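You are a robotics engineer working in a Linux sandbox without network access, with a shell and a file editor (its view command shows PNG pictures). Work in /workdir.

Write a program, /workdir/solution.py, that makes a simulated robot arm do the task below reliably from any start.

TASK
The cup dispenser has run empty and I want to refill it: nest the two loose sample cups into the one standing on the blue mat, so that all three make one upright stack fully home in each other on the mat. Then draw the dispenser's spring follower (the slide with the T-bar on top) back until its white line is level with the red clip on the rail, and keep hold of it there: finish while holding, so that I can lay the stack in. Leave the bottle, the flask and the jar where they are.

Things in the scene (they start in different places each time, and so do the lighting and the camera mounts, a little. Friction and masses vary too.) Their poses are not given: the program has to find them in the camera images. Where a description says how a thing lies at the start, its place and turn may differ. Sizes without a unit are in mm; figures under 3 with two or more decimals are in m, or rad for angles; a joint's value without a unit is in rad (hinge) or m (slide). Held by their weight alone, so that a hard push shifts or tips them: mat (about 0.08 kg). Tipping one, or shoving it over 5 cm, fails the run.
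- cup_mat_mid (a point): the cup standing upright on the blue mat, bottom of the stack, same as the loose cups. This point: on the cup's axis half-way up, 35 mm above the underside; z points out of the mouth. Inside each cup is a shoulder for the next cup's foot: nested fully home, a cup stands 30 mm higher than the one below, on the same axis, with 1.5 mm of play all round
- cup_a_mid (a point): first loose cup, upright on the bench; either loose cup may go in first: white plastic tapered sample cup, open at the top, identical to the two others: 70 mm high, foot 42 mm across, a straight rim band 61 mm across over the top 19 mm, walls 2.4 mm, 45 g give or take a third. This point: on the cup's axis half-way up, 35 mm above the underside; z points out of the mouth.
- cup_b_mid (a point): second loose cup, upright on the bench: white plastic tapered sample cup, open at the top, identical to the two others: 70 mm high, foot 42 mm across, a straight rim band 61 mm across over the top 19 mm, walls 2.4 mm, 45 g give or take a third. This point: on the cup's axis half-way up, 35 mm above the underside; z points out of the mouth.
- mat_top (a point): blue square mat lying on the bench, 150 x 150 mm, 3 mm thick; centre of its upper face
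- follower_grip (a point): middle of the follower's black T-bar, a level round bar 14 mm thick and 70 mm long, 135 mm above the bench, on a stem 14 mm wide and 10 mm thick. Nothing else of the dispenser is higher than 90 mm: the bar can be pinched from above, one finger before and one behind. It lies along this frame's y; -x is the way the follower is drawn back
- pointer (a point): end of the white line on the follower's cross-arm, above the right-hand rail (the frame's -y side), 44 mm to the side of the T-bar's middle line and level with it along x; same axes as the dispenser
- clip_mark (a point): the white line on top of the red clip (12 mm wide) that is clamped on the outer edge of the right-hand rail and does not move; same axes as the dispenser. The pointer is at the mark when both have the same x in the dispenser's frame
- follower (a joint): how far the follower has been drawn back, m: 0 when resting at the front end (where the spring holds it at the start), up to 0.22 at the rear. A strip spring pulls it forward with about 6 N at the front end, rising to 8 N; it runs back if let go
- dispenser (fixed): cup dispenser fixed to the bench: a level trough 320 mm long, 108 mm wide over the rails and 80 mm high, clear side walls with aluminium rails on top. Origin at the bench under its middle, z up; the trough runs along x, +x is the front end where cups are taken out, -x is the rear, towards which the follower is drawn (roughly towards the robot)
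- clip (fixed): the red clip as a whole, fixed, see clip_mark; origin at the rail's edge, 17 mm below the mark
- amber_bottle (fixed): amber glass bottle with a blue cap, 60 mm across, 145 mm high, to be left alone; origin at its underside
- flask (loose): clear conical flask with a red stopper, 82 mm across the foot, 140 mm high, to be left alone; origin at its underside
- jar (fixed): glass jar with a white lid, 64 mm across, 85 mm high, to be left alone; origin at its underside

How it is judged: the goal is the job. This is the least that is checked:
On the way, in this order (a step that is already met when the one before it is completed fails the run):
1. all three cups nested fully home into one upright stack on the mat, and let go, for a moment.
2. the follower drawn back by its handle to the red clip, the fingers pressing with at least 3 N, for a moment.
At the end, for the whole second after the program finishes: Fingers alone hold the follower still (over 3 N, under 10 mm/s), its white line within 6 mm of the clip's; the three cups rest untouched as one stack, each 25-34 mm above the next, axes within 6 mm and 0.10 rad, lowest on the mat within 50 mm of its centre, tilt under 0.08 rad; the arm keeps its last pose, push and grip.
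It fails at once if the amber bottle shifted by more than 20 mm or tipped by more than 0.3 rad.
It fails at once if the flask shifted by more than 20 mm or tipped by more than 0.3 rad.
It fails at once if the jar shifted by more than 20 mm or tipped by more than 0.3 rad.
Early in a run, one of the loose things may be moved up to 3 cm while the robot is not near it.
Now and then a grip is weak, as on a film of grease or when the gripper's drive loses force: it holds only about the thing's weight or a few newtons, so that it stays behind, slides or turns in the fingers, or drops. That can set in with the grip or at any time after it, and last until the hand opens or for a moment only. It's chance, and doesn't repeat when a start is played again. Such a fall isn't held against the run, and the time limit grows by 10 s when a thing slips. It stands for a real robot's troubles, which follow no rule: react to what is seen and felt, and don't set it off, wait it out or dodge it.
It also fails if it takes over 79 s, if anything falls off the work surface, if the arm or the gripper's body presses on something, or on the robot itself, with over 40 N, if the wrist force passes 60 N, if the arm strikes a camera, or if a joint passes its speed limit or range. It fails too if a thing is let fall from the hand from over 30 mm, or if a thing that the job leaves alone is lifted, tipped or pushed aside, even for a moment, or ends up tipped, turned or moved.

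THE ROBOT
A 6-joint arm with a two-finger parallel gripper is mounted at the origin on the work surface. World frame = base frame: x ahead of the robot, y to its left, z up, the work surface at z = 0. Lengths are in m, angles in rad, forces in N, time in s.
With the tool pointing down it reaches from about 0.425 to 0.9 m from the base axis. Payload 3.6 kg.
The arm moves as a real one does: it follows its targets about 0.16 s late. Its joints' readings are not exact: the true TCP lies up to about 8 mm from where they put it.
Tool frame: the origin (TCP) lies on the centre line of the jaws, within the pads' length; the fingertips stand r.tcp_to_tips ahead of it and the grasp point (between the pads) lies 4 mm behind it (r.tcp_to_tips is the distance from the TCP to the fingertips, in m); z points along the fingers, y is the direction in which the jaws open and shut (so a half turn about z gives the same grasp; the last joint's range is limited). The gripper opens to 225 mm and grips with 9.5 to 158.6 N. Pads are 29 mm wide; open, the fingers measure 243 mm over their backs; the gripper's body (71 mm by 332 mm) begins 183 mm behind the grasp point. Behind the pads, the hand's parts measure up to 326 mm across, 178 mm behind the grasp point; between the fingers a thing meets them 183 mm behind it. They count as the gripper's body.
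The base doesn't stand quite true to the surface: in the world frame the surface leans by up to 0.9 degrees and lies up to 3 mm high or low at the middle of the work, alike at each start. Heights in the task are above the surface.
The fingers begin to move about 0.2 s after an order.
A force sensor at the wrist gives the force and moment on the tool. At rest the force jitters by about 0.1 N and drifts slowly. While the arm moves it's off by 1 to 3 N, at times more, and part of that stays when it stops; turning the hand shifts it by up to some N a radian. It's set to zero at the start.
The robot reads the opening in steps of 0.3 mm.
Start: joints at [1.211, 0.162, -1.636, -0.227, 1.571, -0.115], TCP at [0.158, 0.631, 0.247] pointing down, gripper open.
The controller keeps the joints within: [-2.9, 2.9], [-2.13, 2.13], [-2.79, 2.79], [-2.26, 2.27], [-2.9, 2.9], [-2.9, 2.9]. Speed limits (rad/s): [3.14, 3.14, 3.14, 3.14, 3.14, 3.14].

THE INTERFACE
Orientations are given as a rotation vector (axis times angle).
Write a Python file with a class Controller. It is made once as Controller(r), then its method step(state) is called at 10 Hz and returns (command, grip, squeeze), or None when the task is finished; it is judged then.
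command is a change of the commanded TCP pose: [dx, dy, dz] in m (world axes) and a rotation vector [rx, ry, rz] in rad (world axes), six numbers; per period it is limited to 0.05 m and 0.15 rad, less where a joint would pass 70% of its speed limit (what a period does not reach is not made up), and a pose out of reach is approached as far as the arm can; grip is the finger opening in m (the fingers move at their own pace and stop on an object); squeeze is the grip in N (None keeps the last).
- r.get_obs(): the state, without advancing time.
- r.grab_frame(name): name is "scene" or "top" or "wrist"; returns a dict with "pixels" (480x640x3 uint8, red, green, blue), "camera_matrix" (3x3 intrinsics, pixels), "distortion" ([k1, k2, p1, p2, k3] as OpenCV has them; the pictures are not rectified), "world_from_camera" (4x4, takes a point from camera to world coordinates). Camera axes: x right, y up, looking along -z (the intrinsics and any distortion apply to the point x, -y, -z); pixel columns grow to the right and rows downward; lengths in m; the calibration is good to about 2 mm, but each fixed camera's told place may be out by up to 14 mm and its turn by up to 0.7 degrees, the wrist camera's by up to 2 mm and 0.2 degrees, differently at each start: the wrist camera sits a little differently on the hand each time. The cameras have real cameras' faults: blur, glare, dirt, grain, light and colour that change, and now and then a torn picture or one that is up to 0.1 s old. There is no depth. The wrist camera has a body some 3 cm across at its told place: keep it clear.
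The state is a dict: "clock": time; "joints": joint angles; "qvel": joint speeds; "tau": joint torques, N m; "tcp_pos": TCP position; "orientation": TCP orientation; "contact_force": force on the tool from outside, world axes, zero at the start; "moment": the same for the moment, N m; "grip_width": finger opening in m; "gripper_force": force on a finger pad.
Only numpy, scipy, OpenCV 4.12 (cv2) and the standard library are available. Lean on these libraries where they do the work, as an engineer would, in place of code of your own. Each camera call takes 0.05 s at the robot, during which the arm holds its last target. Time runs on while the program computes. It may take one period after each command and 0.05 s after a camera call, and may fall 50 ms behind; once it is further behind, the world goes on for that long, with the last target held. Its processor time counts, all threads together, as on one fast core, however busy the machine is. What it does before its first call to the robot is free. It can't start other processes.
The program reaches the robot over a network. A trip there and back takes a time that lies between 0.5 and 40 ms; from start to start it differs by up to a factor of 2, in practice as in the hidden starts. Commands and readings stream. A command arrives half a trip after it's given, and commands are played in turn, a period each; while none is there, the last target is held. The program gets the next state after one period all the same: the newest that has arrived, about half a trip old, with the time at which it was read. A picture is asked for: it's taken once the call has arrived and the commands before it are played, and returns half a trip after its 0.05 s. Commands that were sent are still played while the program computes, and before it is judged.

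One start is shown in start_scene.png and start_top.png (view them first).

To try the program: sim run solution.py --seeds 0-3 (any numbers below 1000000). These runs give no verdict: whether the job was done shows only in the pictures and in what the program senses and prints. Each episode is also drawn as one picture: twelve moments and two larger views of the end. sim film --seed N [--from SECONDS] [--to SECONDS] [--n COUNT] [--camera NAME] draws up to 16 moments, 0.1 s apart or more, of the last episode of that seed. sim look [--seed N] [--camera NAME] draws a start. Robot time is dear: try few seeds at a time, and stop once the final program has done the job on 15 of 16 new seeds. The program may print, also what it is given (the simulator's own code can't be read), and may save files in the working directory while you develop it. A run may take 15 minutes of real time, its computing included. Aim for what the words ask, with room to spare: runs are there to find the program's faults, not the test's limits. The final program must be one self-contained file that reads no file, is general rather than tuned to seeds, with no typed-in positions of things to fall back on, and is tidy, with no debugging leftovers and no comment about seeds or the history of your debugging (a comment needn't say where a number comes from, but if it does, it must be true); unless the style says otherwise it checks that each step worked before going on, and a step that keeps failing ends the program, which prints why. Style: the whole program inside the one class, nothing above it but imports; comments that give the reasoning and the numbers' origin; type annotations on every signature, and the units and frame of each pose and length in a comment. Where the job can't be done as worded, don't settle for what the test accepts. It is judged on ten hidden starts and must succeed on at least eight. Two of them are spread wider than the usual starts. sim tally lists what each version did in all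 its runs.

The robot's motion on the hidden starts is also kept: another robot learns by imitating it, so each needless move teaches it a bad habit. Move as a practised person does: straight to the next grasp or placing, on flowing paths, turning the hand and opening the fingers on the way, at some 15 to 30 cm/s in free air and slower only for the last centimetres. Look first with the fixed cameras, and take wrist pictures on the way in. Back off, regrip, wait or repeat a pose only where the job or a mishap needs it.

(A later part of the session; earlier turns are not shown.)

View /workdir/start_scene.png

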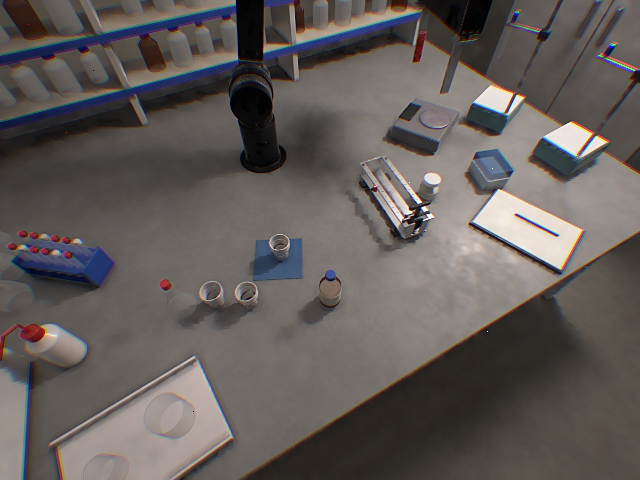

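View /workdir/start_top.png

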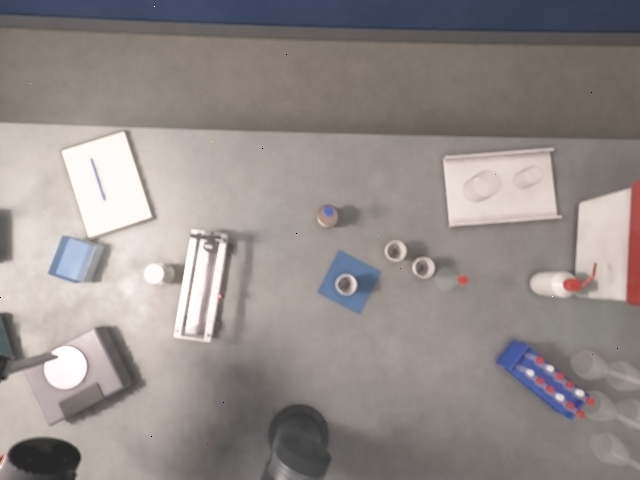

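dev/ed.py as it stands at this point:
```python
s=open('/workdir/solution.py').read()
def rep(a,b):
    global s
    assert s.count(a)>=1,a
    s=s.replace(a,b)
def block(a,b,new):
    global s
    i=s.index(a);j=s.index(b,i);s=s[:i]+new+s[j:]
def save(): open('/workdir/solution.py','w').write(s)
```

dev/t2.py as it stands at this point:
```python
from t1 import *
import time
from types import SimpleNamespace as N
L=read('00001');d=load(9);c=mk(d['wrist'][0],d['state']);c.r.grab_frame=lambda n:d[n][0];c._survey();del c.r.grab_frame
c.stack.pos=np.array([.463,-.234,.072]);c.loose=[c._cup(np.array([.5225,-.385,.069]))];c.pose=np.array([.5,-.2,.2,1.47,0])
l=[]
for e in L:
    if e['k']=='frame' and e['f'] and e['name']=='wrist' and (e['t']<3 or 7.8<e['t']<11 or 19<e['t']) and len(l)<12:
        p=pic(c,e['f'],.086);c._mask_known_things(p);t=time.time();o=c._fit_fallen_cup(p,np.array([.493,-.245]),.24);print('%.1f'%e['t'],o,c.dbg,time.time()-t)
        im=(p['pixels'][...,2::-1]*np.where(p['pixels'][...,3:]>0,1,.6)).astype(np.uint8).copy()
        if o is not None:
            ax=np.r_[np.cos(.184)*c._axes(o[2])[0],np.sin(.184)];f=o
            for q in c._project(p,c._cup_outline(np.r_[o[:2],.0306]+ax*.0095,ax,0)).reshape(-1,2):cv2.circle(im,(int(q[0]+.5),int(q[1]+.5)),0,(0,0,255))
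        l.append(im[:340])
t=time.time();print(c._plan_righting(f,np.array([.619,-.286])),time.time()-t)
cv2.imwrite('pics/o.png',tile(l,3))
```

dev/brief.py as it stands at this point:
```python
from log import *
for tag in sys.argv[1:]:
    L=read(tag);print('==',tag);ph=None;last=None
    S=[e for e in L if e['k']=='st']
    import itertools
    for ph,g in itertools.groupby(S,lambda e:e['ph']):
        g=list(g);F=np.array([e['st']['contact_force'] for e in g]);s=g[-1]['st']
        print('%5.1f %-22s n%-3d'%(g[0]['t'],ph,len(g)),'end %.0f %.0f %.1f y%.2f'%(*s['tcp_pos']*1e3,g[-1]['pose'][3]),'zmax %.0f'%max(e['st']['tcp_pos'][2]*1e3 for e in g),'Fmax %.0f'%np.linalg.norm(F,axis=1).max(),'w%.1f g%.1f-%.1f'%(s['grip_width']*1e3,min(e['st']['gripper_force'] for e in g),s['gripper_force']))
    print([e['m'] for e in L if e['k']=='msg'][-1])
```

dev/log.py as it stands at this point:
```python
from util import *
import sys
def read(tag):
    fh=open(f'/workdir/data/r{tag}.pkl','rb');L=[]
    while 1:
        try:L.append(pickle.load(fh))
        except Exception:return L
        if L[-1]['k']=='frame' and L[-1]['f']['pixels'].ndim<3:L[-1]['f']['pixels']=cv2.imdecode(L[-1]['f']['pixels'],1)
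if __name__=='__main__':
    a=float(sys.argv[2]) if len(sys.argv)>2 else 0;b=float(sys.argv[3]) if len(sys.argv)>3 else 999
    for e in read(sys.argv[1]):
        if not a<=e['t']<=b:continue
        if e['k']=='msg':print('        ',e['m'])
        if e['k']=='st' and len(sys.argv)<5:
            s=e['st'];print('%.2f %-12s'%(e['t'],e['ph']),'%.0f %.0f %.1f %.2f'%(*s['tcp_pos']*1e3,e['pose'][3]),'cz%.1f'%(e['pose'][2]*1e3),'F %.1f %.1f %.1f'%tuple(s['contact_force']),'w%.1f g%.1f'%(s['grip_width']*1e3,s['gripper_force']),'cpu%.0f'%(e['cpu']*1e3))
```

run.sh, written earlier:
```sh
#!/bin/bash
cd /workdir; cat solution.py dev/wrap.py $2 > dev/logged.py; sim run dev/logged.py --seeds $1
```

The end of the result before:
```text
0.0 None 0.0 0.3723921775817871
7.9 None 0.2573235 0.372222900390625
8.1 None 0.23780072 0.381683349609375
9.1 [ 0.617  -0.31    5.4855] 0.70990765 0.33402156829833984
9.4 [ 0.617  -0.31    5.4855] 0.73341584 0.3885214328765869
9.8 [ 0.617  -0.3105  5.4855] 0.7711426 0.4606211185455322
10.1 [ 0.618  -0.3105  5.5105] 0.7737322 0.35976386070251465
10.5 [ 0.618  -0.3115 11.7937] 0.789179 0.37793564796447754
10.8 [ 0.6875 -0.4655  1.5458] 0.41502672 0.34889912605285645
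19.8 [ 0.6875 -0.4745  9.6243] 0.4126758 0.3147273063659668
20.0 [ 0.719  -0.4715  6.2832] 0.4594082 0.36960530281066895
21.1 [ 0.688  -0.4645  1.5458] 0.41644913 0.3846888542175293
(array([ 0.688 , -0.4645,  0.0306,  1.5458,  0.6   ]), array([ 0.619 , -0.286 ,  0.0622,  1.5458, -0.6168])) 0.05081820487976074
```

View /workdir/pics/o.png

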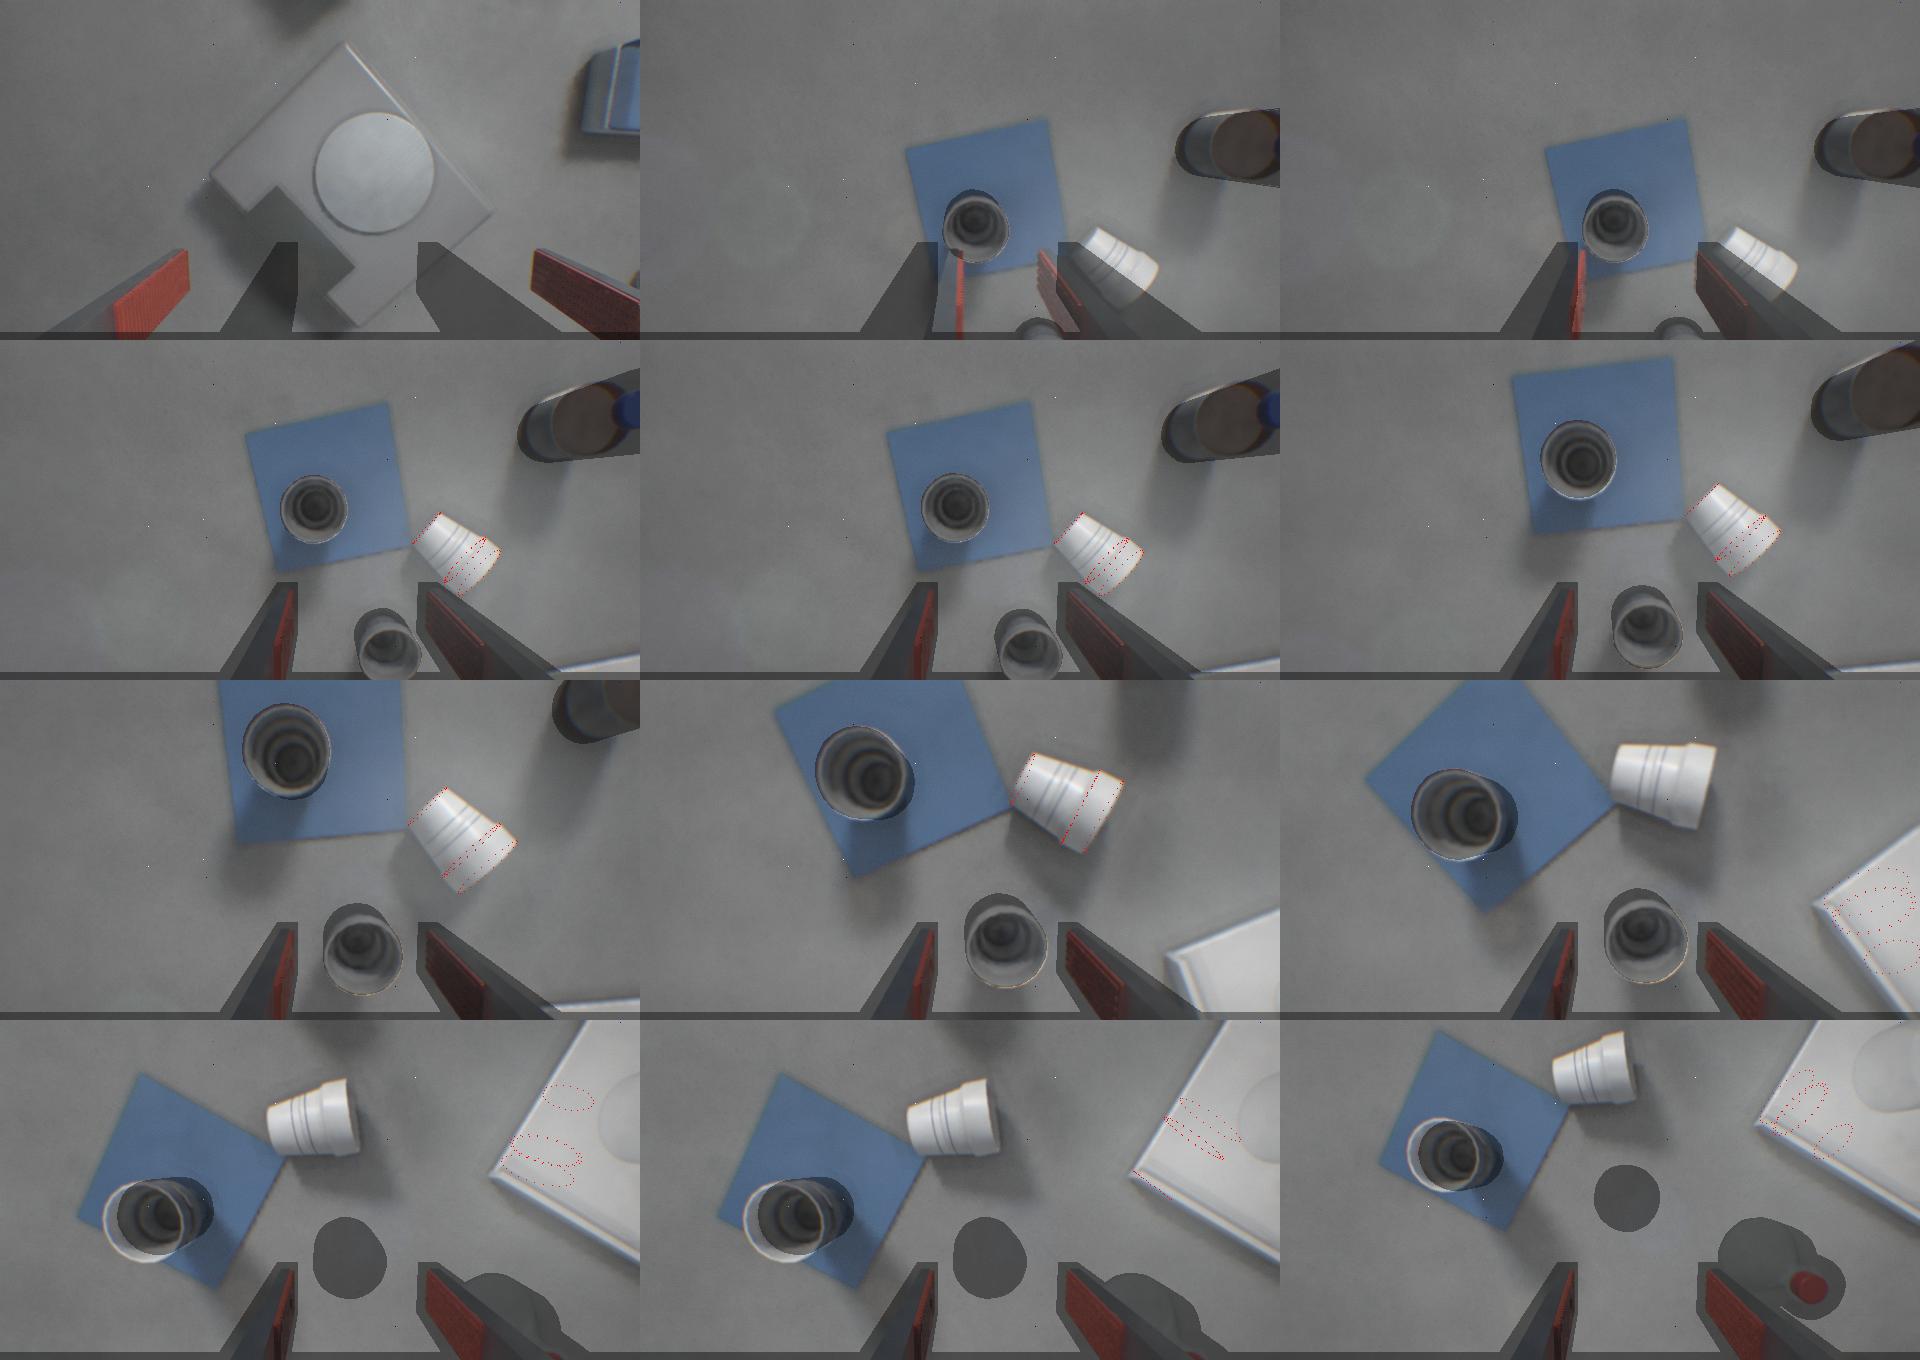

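```bash
cd /workdir/dev; python3 - <<'E'
from ed import *
block("    def _fit_fallen_cup","    def _look_at_held_cup",'''    def _fit_fallen_cup(self, picture: dict, place: np.ndarray, search: float) -> Optional[np.ndarray]:
        """A lying cup within `search` m of `place` (x, y): x, y of its band's middle and the heading of its mouth."""
        eye, around = picture["world_from_camera"][:3, 3], np.arange(30) * np.pi / 15
        # The outline changes with the viewpoint: find candidates as if seen from above, then match each truly.
        scores = self._match_outline(picture, np.r_[place, eye[2]], place, search, 0.003, around)
        fits = []
        for spot in self._peaks(scores.max(axis=0), place, 0.003, 0.25)[:3]:
            heading = 0.0
            for reach, cell, turns in ((0.02, 0.002, around), (0.007, 0.001, np.linspace(-0.15, 0.15, 11))):
                scores = self._match_outline(picture, eye, spot, reach, cell, heading + turns)
                best = scores.max(axis=(1, 2)).argmax()
                spot, heading = spot + self._best_cell(scores[best]) * cell, heading + turns[best]
            fits.append((scores.max(), *spot, heading))
        # A cup scores about 0.75, the corner of the white tray up to 0.46.
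        self.dbg = [round(float(f[0]), 2) for f in fits]
        return np.array(max(fits)[1:]) if fits and max(fits)[0] > 0.53 else None

    def _match_outline(self, picture: dict, eye: np.ndarray, place: np.ndarray, reach: float, cell: float,
                       headings: np.ndarray) -> np.ndarray:
        """For each heading, a plan around `place` of how well the edges match a lying cup seen from `eye`."""
        middle, border = np.r_[place, self._bench_height() + self.LYING_HEIGHT], round(0.078 / cell)
        edges = np.dstack(self._edges(*self._plan(picture, middle, middle[2], (reach + border * cell,) * 2, cell)))
        scores = []
        for heading in headings:
            mouth = np.r_[np.cos(self.LYING_TILT) * self._axes(heading)[0], np.sin(self.LYING_TILT)]
            rays = self._cup_outline(middle + mouth * self.BAND_HEIGHT / 2, mouth, 0.0) - eye
            cells = border + (eye - middle + rays * (middle - eye)[2] / rays[..., 2:])[..., 1::-1] / cell
            shape = np.zeros((2 * border + 1,) * 2, np.float32)
            for part in cells.reshape(2, -1, 2):  # band and taper
                cv2.fillConvexPoly(shape, cv2.convexHull(np.round(part).astype(np.int32)), 1.0)
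            pattern = np.dstack([cv2.Sobel(shape, -1, 0, 1), cv2.Sobel(shape, -1, 1, 0)])
            scores.append(cv2.matchTemplate(edges, pattern / np.linalg.norm(pattern, axis=2).sum(), cv2.TM_CCORR))
        return np.array(scores)

''')
save()
E
cd ..; python3 dev/t2.py; cat > dev/drop.py <<'E'

_B2=Controller
class Controller(_B2):
    """forces one drop of the first cup so that it hits the base cup"""
    dropped=0
    def step(s,st):
        o=_B2.step(s,st)
        if o is None: return o
        if s.held is not None and s.dropped==0 and st['tcp_pos'][2]>0.1:
            if np.linalg.norm(st['tcp_pos'][:2]-s.stack.pos[:2])<0.125: s.dropped=1
        if 0<s.dropped<3:
            s.dropped+=1;return o[0],0.066,o[2]
        return o
E
dev/run.sh 9-11 dev/drop.py
```

```text
0.0 None [] 0.1566755771636963
7.9 None [0.25, 0.31, 0.24] 0.44332194328308105
8.1 None [0.31, 0.39, 0.2] 0.4530057907104492
9.1 [ 0.618  -0.31    5.5054] [0.7, 0.4, 0.28] 0.4885256290435791
9.4 [ 0.618  -0.31    5.5054] [0.73, 0.37, 0.27] 0.4235563278198242
9.8 [ 0.617  -0.31    5.5054] [0.76, 0.37, 0.29] 0.427720308303833
10.1 [ 0.617  -0.311   5.4754] [0.77, 0.4, 0.31] 0.38988804817199707
10.5 [ 0.618  -0.312   5.5054] [0.78, 0.36, 0.31] 0.4812617301940918
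10.8 [ 0.617  -0.312   5.4754] [0.8, 0.39, 0.36] 0.5349948406219482
19.8 [ 0.617  -0.31    5.5054] [0.71, 0.42, 0.36] 0.4059605598449707
20.0 [ 0.617  -0.31    5.5054] [0.72, 0.45, 0.36] 0.39934682846069336
21.1 [ 0.618  -0.309   5.5354] [0.7, 0.45, 0.37] 0.38758301734924316
(array([ 0.618 , -0.309 ,  0.0306, -0.7478,  0.45  ]), array([ 0.619 , -0.286 ,  0.0622, -0.7478, -0.7668])) 0.041446685791015625
seed 9: ran (34.48 s, 0.67 s of it while the program computed)
  peaks (forces smoothed over 0.04 s; joint_speed as a share of its limit): {'wrist_N': 12.19, 'joint_speed': 0.52}
  printed:
    tag 47504
    Trying again: the cup slipped out of the fingers.
    The cup has fallen over: standing it up.
    Trying again: the fingers have no firm hold of the cup.
    Trying again: the fingers have no firm hold of the cup.
    Trying again: the fingers have no firm hold of the cup.
    Stopped: the cups cannot be stacked: the fingers have no firm hold of the cup.
seed 10: ran (11.54 s, 0.42 s of it while the program computed)
  peaks (forces smoothed over 0.04 s; joint_speed as a share of its limit): {'wrist_N': 4.99, 'joint_speed': 0.21}
  printed:
    tag 49698
    Trying again: the cup slipped out of the fingers.
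    The cup has fallen over: standing it up.
    Stopped: a cup has fallen where the hand cannot get at it.
seed 11: ran (37.74 s, 0.6 s of it while the program computed)
  peaks (forces smoothed over 0.04 s; joint_speed as a share of its limit): {'wrist_N': 26.57, 'joint_speed': 0.43}
  printed:
    tag 46214
    Trying again: the cup slipped out of the fingers.
    Trying again: the fingers have no firm hold of the cup.
    The cup has fallen over: standing it up.
    Done: the cups are stacked and the follower is held at the clip.
seed 9 drawn, picture: /workdir/pics/film_36_9.png
seed 10 drawn, picture: /workdir/pics/film_36_10.png
seed 11 drawn, picture: /workdir/pics/film_36_11.png
3 run
```

```bash
cd /workdir; for t in 47504 49698 46214; do python3 dev/brief.py $t;python3 dev/log.py $t 0 99 m | grep -E 'fallen|plan'; done
```

View /workdir/pics/film_36_9.png

View /workdir/pics/film_36_10.png

View /workdir/pics/film_36_11.png

```text
== 47504
  0.0 pick/travel            n39  end 606 -252 115.4 y1.47 zmax 246 Fmax 4 w86.1 g0.0-0.0
  4.3 pick/lower             n5   end 622 -287 100.5 y1.47 zmax 112 Fmax 4 w86.1 g0.0-0.0
  4.9 pick/close             n7   end 619 -286 58.6 y1.47 zmax 90 Fmax 1 w66.9 g0.0-0.0
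  5.6 nest/travel            n11  end 505 -250 158.2 y1.47 zmax 158 Fmax 5 w65.8 g0.0-0.0
  7.0 nest/lower             n1   end 493 -246 157.2 y1.47 zmax 157 Fmax 1 w66.1 g0.0-0.0
  7.1 recover_cup/move       n4   end 466 -234 156.9 y1.47 zmax 157 Fmax 5 w11.2 g0.0-0.0
  7.5 recover_cup/search/settle n5   end 468 -236 200.9 y1.47 zmax 201 Fmax 2 w32.9 g0.0-0.0
  8.0 recover_cup/search     n2   end 469 -236 202.7 y1.47 zmax 203 Fmax 0 w68.9 g0.0-0.0
  8.4 recover_cup/search/settle n9   end 472 -297 210.4 y1.47 zmax 210 Fmax 2 w86.1 g0.0-0.0
  9.3 recover_cup/stand_up/travel n15  end 564 -221 145.5 y-0.03 zmax 211 Fmax 2 w86.1 g0.0-0.0
 11.4 recover_cup/stand_up/move n9   end 570 -212 125.0 y-0.06 zmax 142 Fmax 3 w86.1 g0.0-0.0
 12.5 recover_cup/stand_up/lower n9   end 571 -214 66.1 y-0.06 zmax 123 Fmax 3 w86.1 g0.0-0.0
 13.4 recover_cup/stand_up/close n7   end 570 -214 31.1 y-0.06 zmax 55 Fmax 1 w66.9 g0.0-0.0
 14.1 recover_cup/stand_up/move n13  end 571 -213 148.4 y-0.06 zmax 148 Fmax 6 w59.2 g10.8-11.0
 15.4 recover_cup/stand_up   n19  end 623 -289 141.6 y-0.06 zmax 182 Fmax 4 w59.2 g11.0-11.0
 17.3 recover_cup/stand_up/lower n21  end 628 -302 68.4 y-0.06 zmax 137 Fmax 2 w59.2 g11.0-11.0
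 19.4 recover_cup/open       n4   end 628 -302 68.4 y-0.06 zmax 68 Fmax 1 w65.8 g0.0-0.0
 19.8 recover_cup/move       n17  end 636 -309 127.3 y-0.06 zmax 127 Fmax 4 w86.1 g0.0-0.0
 21.5 recover_cup/search/settle n9   end 630 -303 121.2 y-0.06 zmax 129 Fmax 2 w86.1 g0.0-0.0
 22.4 pick/travel            n2   end 629 -302 120.3 y-0.06 zmax 121 Fmax 1 w86.1 g0.0-0.0
 22.7 pick/lower             n5   end 637 -314 114.8 y-0.06 zmax 123 Fmax 4 w86.1 g0.0-0.0
 23.3 pick/close             n9   end 639 -318 77.6 y-0.06 zmax 109 Fmax 11 w40.3 g0.0-7.6
 24.2 recover_cup/move       n4   end 635 -315 77.2 y-0.06 zmax 77 Fmax 4 w0.6 g0.4-0.4
 24.6 recover_cup/search/settle n5   end 637 -316 123.5 y-0.06 zmax 124 Fmax 2 w32.9 g0.0-0.0
 25.1 pick/travel            n2   end 638 -317 126.0 y-0.06 zmax 126 Fmax 1 w77.8 g0.0-0.0
 25.4 pick/lower             n5   end 652 -306 121.0 y-0.06 zmax 129 Fmax 3 w86.1 g0.0-0.0
 26.0 pick/close             n9   end 651 -302 77.7 y-0.06 zmax 110 Fmax 10 w40.3 g0.0-7.0
 26.9 recover_cup/move       n4   end 648 -300 77.5 y-0.06 zmax 77 Fmax 3 w0.6 g0.0-0.2
 27.3 recover_cup/search/settle n5   end 649 -301 123.9 y-0.06 zmax 124 Fmax 2 w32.9 g0.0-0.0
 27.8 pick/travel            n11  end 556 -411 129.9 y0.46 zmax 131 Fmax 3 w86.1 g0.0-0.0
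 29.0 pick/lower             n5   end 533 -404 117.9 y0.46 zmax 129 Fmax 2 w86.1 g0.0-0.0
 29.6 pick/close             n9   end 532 -403 76.3 y0.46 zmax 110 Fmax 9 w40.0 g0.0-0.0
 30.5 recover_cup/move       n4   end 529 -400 75.9 y0.46 zmax 76 Fmax 7 w1.7 g0.0-10.7
 30.9 recover_cup/search/settle n5   end 531 -402 121.9 y0.46 zmax 122 Fmax 2 w32.9 g0.0-0.0
 31.4 pick/travel            n2   end 531 -402 124.4 y0.49 zmax 124 Fmax 1 w67.8 g0.0-0.0
 31.7 pick/lower             n5   end 533 -389 119.2 y0.53 zmax 129 Fmax 3 w86.1 g0.0-0.0
 32.3 pick/close             n9   end 533 -388 76.6 y0.53 zmax 110 Fmax 6 w40.0 g0.0-0.0
 33.2                        n1   end 533 -388 76.3 y0.53 zmax 76 Fmax 1 w26.6 g0.0-0.0
rim [ 522.5 -371.5   69. ] -> [ 522.6 -371.4   69.1]
         fallen [ 0.5748986  -0.21103718 -0.03      ] [0.75, 0.43, 0.27]
         plan [ 0.575 -0.211  0.03  -0.03   0.45 ] [ 0.619 -0.286  0.062 -0.03  -0.767] slack 0.030 0.045
         fallen [ 0.5708986  -0.21303718 -0.03      ] [0.59, 0.33]
         fallen [ 0.5698986  -0.21403718 -0.06      ] [0.71]
         fallen [ 0.5698986  -0.21403718 -0.06      ] [0.69, 0.27]
         plan [ 0.57  -0.214  0.03  -0.06   0.45 ] [ 0.619 -0.286  0.062 -0.06  -0.767] slack 0.030 0.046
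== 49698
  0.0 pick/travel            n39  end 514 -297 116.8 y0.10 zmax 246 Fmax 3 w86.1 g0.0-0.0
  4.5 pick/lower             n5   end 521 -358 97.5 y0.10 zmax 114 Fmax 4 w86.1 g0.0-0.0
  5.0 pick/close             n7   end 518 -357 56.5 y0.10 zmax 87 Fmax 1 w65.8 g0.0-0.0
  5.7 nest/travel            n14  end 556 -129 158.0 y0.10 zmax 158 Fmax 7 w62.9 g0.0-0.0
  7.5 nest/lower             n2   end 559 -96 156.7 y0.10 zmax 158 Fmax 1 w62.3 g0.0-0.0
  7.7 recover_cup/move       n4   end 559 -79 153.6 y0.10 zmax 155 Fmax 4 w10.0 g0.0-0.0
  8.1 recover_cup/search/settle n5   end 560 -79 196.1 y0.10 zmax 196 Fmax 2 w34.0 g0.0-0.0
  8.6 recover_cup/search     n2   end 561 -80 198.4 y0.10 zmax 198 Fmax 1 w70.1 g0.0-0.0
  9.0 recover_cup/search/settle n10  end 500 -94 210.9 y0.10 zmax 211 Fmax 3 w86.1 g0.0-0.0
 10.0                        n1   end 500 -94 210.7 y0.10 zmax 211 Fmax 1 w86.1 g0.0-0.0
fallen [ 0.62788303 -0.183286    5.05654825] [0.79, 0.36, 0.35]
         fallen [ 0.62788303 -0.183286    5.05654825] [0.79, 0.36, 0.35]
== 46214
  0.0 pick/travel            n37  end 545 -209 112.8 y0.65 zmax 246 Fmax 4 w86.1 g0.0-0.0
  4.2 pick/lower             n5   end 571 -248 98.2 y0.65 zmax 110 Fmax 3 w86.1 g0.0-0.0
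  4.8 pick/close             n7   end 569 -247 57.5 y0.65 zmax 90 Fmax 1 w65.8 g0.0-0.0
  5.5 nest/travel            n16  end 476 -90 155.1 y0.65 zmax 156 Fmax 7 w65.8 g0.0-0.0
  7.4 nest/lower             n1   end 470 -80 154.4 y0.65 zmax 154 Fmax 1 w66.1 g0.0-0.0
  7.5 recover_cup/move       n4   end 453 -58 154.9 y0.65 zmax 155 Fmax 4 w11.2 g0.0-0.0
  8.0 recover_cup/search/settle n5   end 456 -59 198.6 y0.65 zmax 199 Fmax 2 w34.0 g0.0-0.0
  8.4 pick/travel            n18  end 465 -50 154.1 y-0.70 zmax 202 Fmax 1 w86.1 g0.0-0.0
 11.0 pick/lower             n5   end 470 -61 142.7 y-0.70 zmax 152 Fmax 4 w86.1 g0.0-0.0
 11.6 pick/close             n9   end 468 -62 103.1 y-0.70 zmax 133 Fmax 1 w38.9 g0.0-0.0
 12.5 recover_cup/move       n4   end 464 -60 105.4 y-0.70 zmax 105 Fmax 3 w0.6 g0.0-0.0
 12.9 recover_cup/search/settle n5   end 467 -61 149.6 y-0.70 zmax 150 Fmax 2 w34.0 g0.0-0.0
 13.4 recover_cup/search     n2   end 468 -61 152.2 y-0.70 zmax 152 Fmax 0 w70.1 g0.0-0.0
 13.7 recover_cup/search/settle n10  end 430 -25 209.6 y-0.70 zmax 210 Fmax 2 w86.1 g0.0-0.0
 14.7 recover_cup/stand_up/travel n9   end 500 -112 155.6 y-0.96 zmax 210 Fmax 5 w86.1 g0.0-0.0
 16.1 recover_cup/stand_up/move n9   end 523 -144 125.7 y-0.98 zmax 145 Fmax 2 w86.1 g0.0-0.0
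 17.2 recover_cup/stand_up/lower n9   end 522 -143 63.4 y-0.99 zmax 123 Fmax 4 w86.1 g0.0-0.0
 18.1 recover_cup/stand_up/close n7   end 522 -142 29.2 y-0.99 zmax 52 Fmax 1 w65.8 g0.0-0.0
 18.8 recover_cup/stand_up/move n13  end 522 -144 146.4 y-0.99 zmax 146 Fmax 5 w61.5 g11.0-11.0
 20.1 recover_cup/stand_up   n20  end 469 -62 139.0 y-1.49 zmax 180 Fmax 2 w61.5 g11.0-11.0
 22.1 recover_cup/stand_up/lower n6   end 470 -62 100.9 y-1.49 zmax 135 Fmax 2 w61.5 g11.0-11.0
 22.7 recover_cup/open       n4   end 467 -64 92.6 y-1.49 zmax 95 Fmax 24 w68.4 g0.0-0.0
 23.1 recover_cup/move       n17  end 468 -59 145.8 y-1.49 zmax 147 Fmax 3 w86.1 g0.0-0.0
 24.8 recover_cup/search/settle n6   end 468 -60 147.2 y-1.49 zmax 147 Fmax 1 w86.1 g0.0-0.0
 25.4 pick/travel            n12  end 632 -206 116.5 y-2.34 zmax 147 Fmax 4 w86.1 g0.0-0.0
 26.9 pick/lower             n5   end 664 -232 99.6 y-2.34 zmax 115 Fmax 3 w86.1 g0.0-0.0
 27.4 pick/close             n7   end 663 -232 59.1 y-2.34 zmax 91 Fmax 1 w65.8 g0.0-0.3
 28.1 nest/travel            n14  end 493 -82 179.1 y-2.34 zmax 179 Fmax 3 w61.8 g11.0-11.0
 29.8 nest/lower             n11  end 464 -55 119.6 y-2.34 zmax 179 Fmax 3 w61.8 g11.0-11.0
 31.0 nest/open              n3   end 466 -56 117.2 y-2.34 zmax 118 Fmax 24 w61.8 g11.0-11.0
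 31.3 take_bar/travel        n15  end 554 157 177.5 y-1.85 zmax 179 Fmax 3 w46.0 g0.0-0.0
 33.0 take_bar/lower         n5   end 574 199 166.2 y-1.85 zmax 176 Fmax 4 w46.0 g0.0-0.0
 33.6 take_bar/close         n7   end 573 200 123.5 y-1.85 zmax 157 Fmax 1 w26.0 g0.0-0.0
 34.3 draw                   n20  end 415 244 121.4 y-1.85 zmax 123 Fmax 27 w13.7 g13.9-17.0
 36.4                        n1   end 415 244 121.4 y-1.85 zmax 121 Fmax 17 w13.7 g17.0-17.0
disp True namespace(clip=array([0.39569333, 0.18581464]), yaw=-0.27588666558265684, sightings=2, reach=np.float64(0.168), gap=np.float64(0.001), tcp=array([0.41458718, 0.24414018, 0.12137832]))
         fallen [ 0.5222772  -0.14349883  5.32598776] [0.82, 0.4, 0.26]
         plan [ 0.522 -0.143  0.028 -0.957  0.3  ] [ 0.468 -0.062  0.06  -1.457 -0.917] slack 0.064 0.013
         fallen [ 0.5212772  -0.14249883  5.29598776] [0.69, 0.25, 0.22]
         fallen [ 0.5212772  -0.14249883  5.29598776] [0.64]
         plan [ 0.521 -0.142  0.028 -0.987  0.45 ] [ 0.468 -0.062  0.06  -1.487 -0.767] slack 0.067 0.012
```

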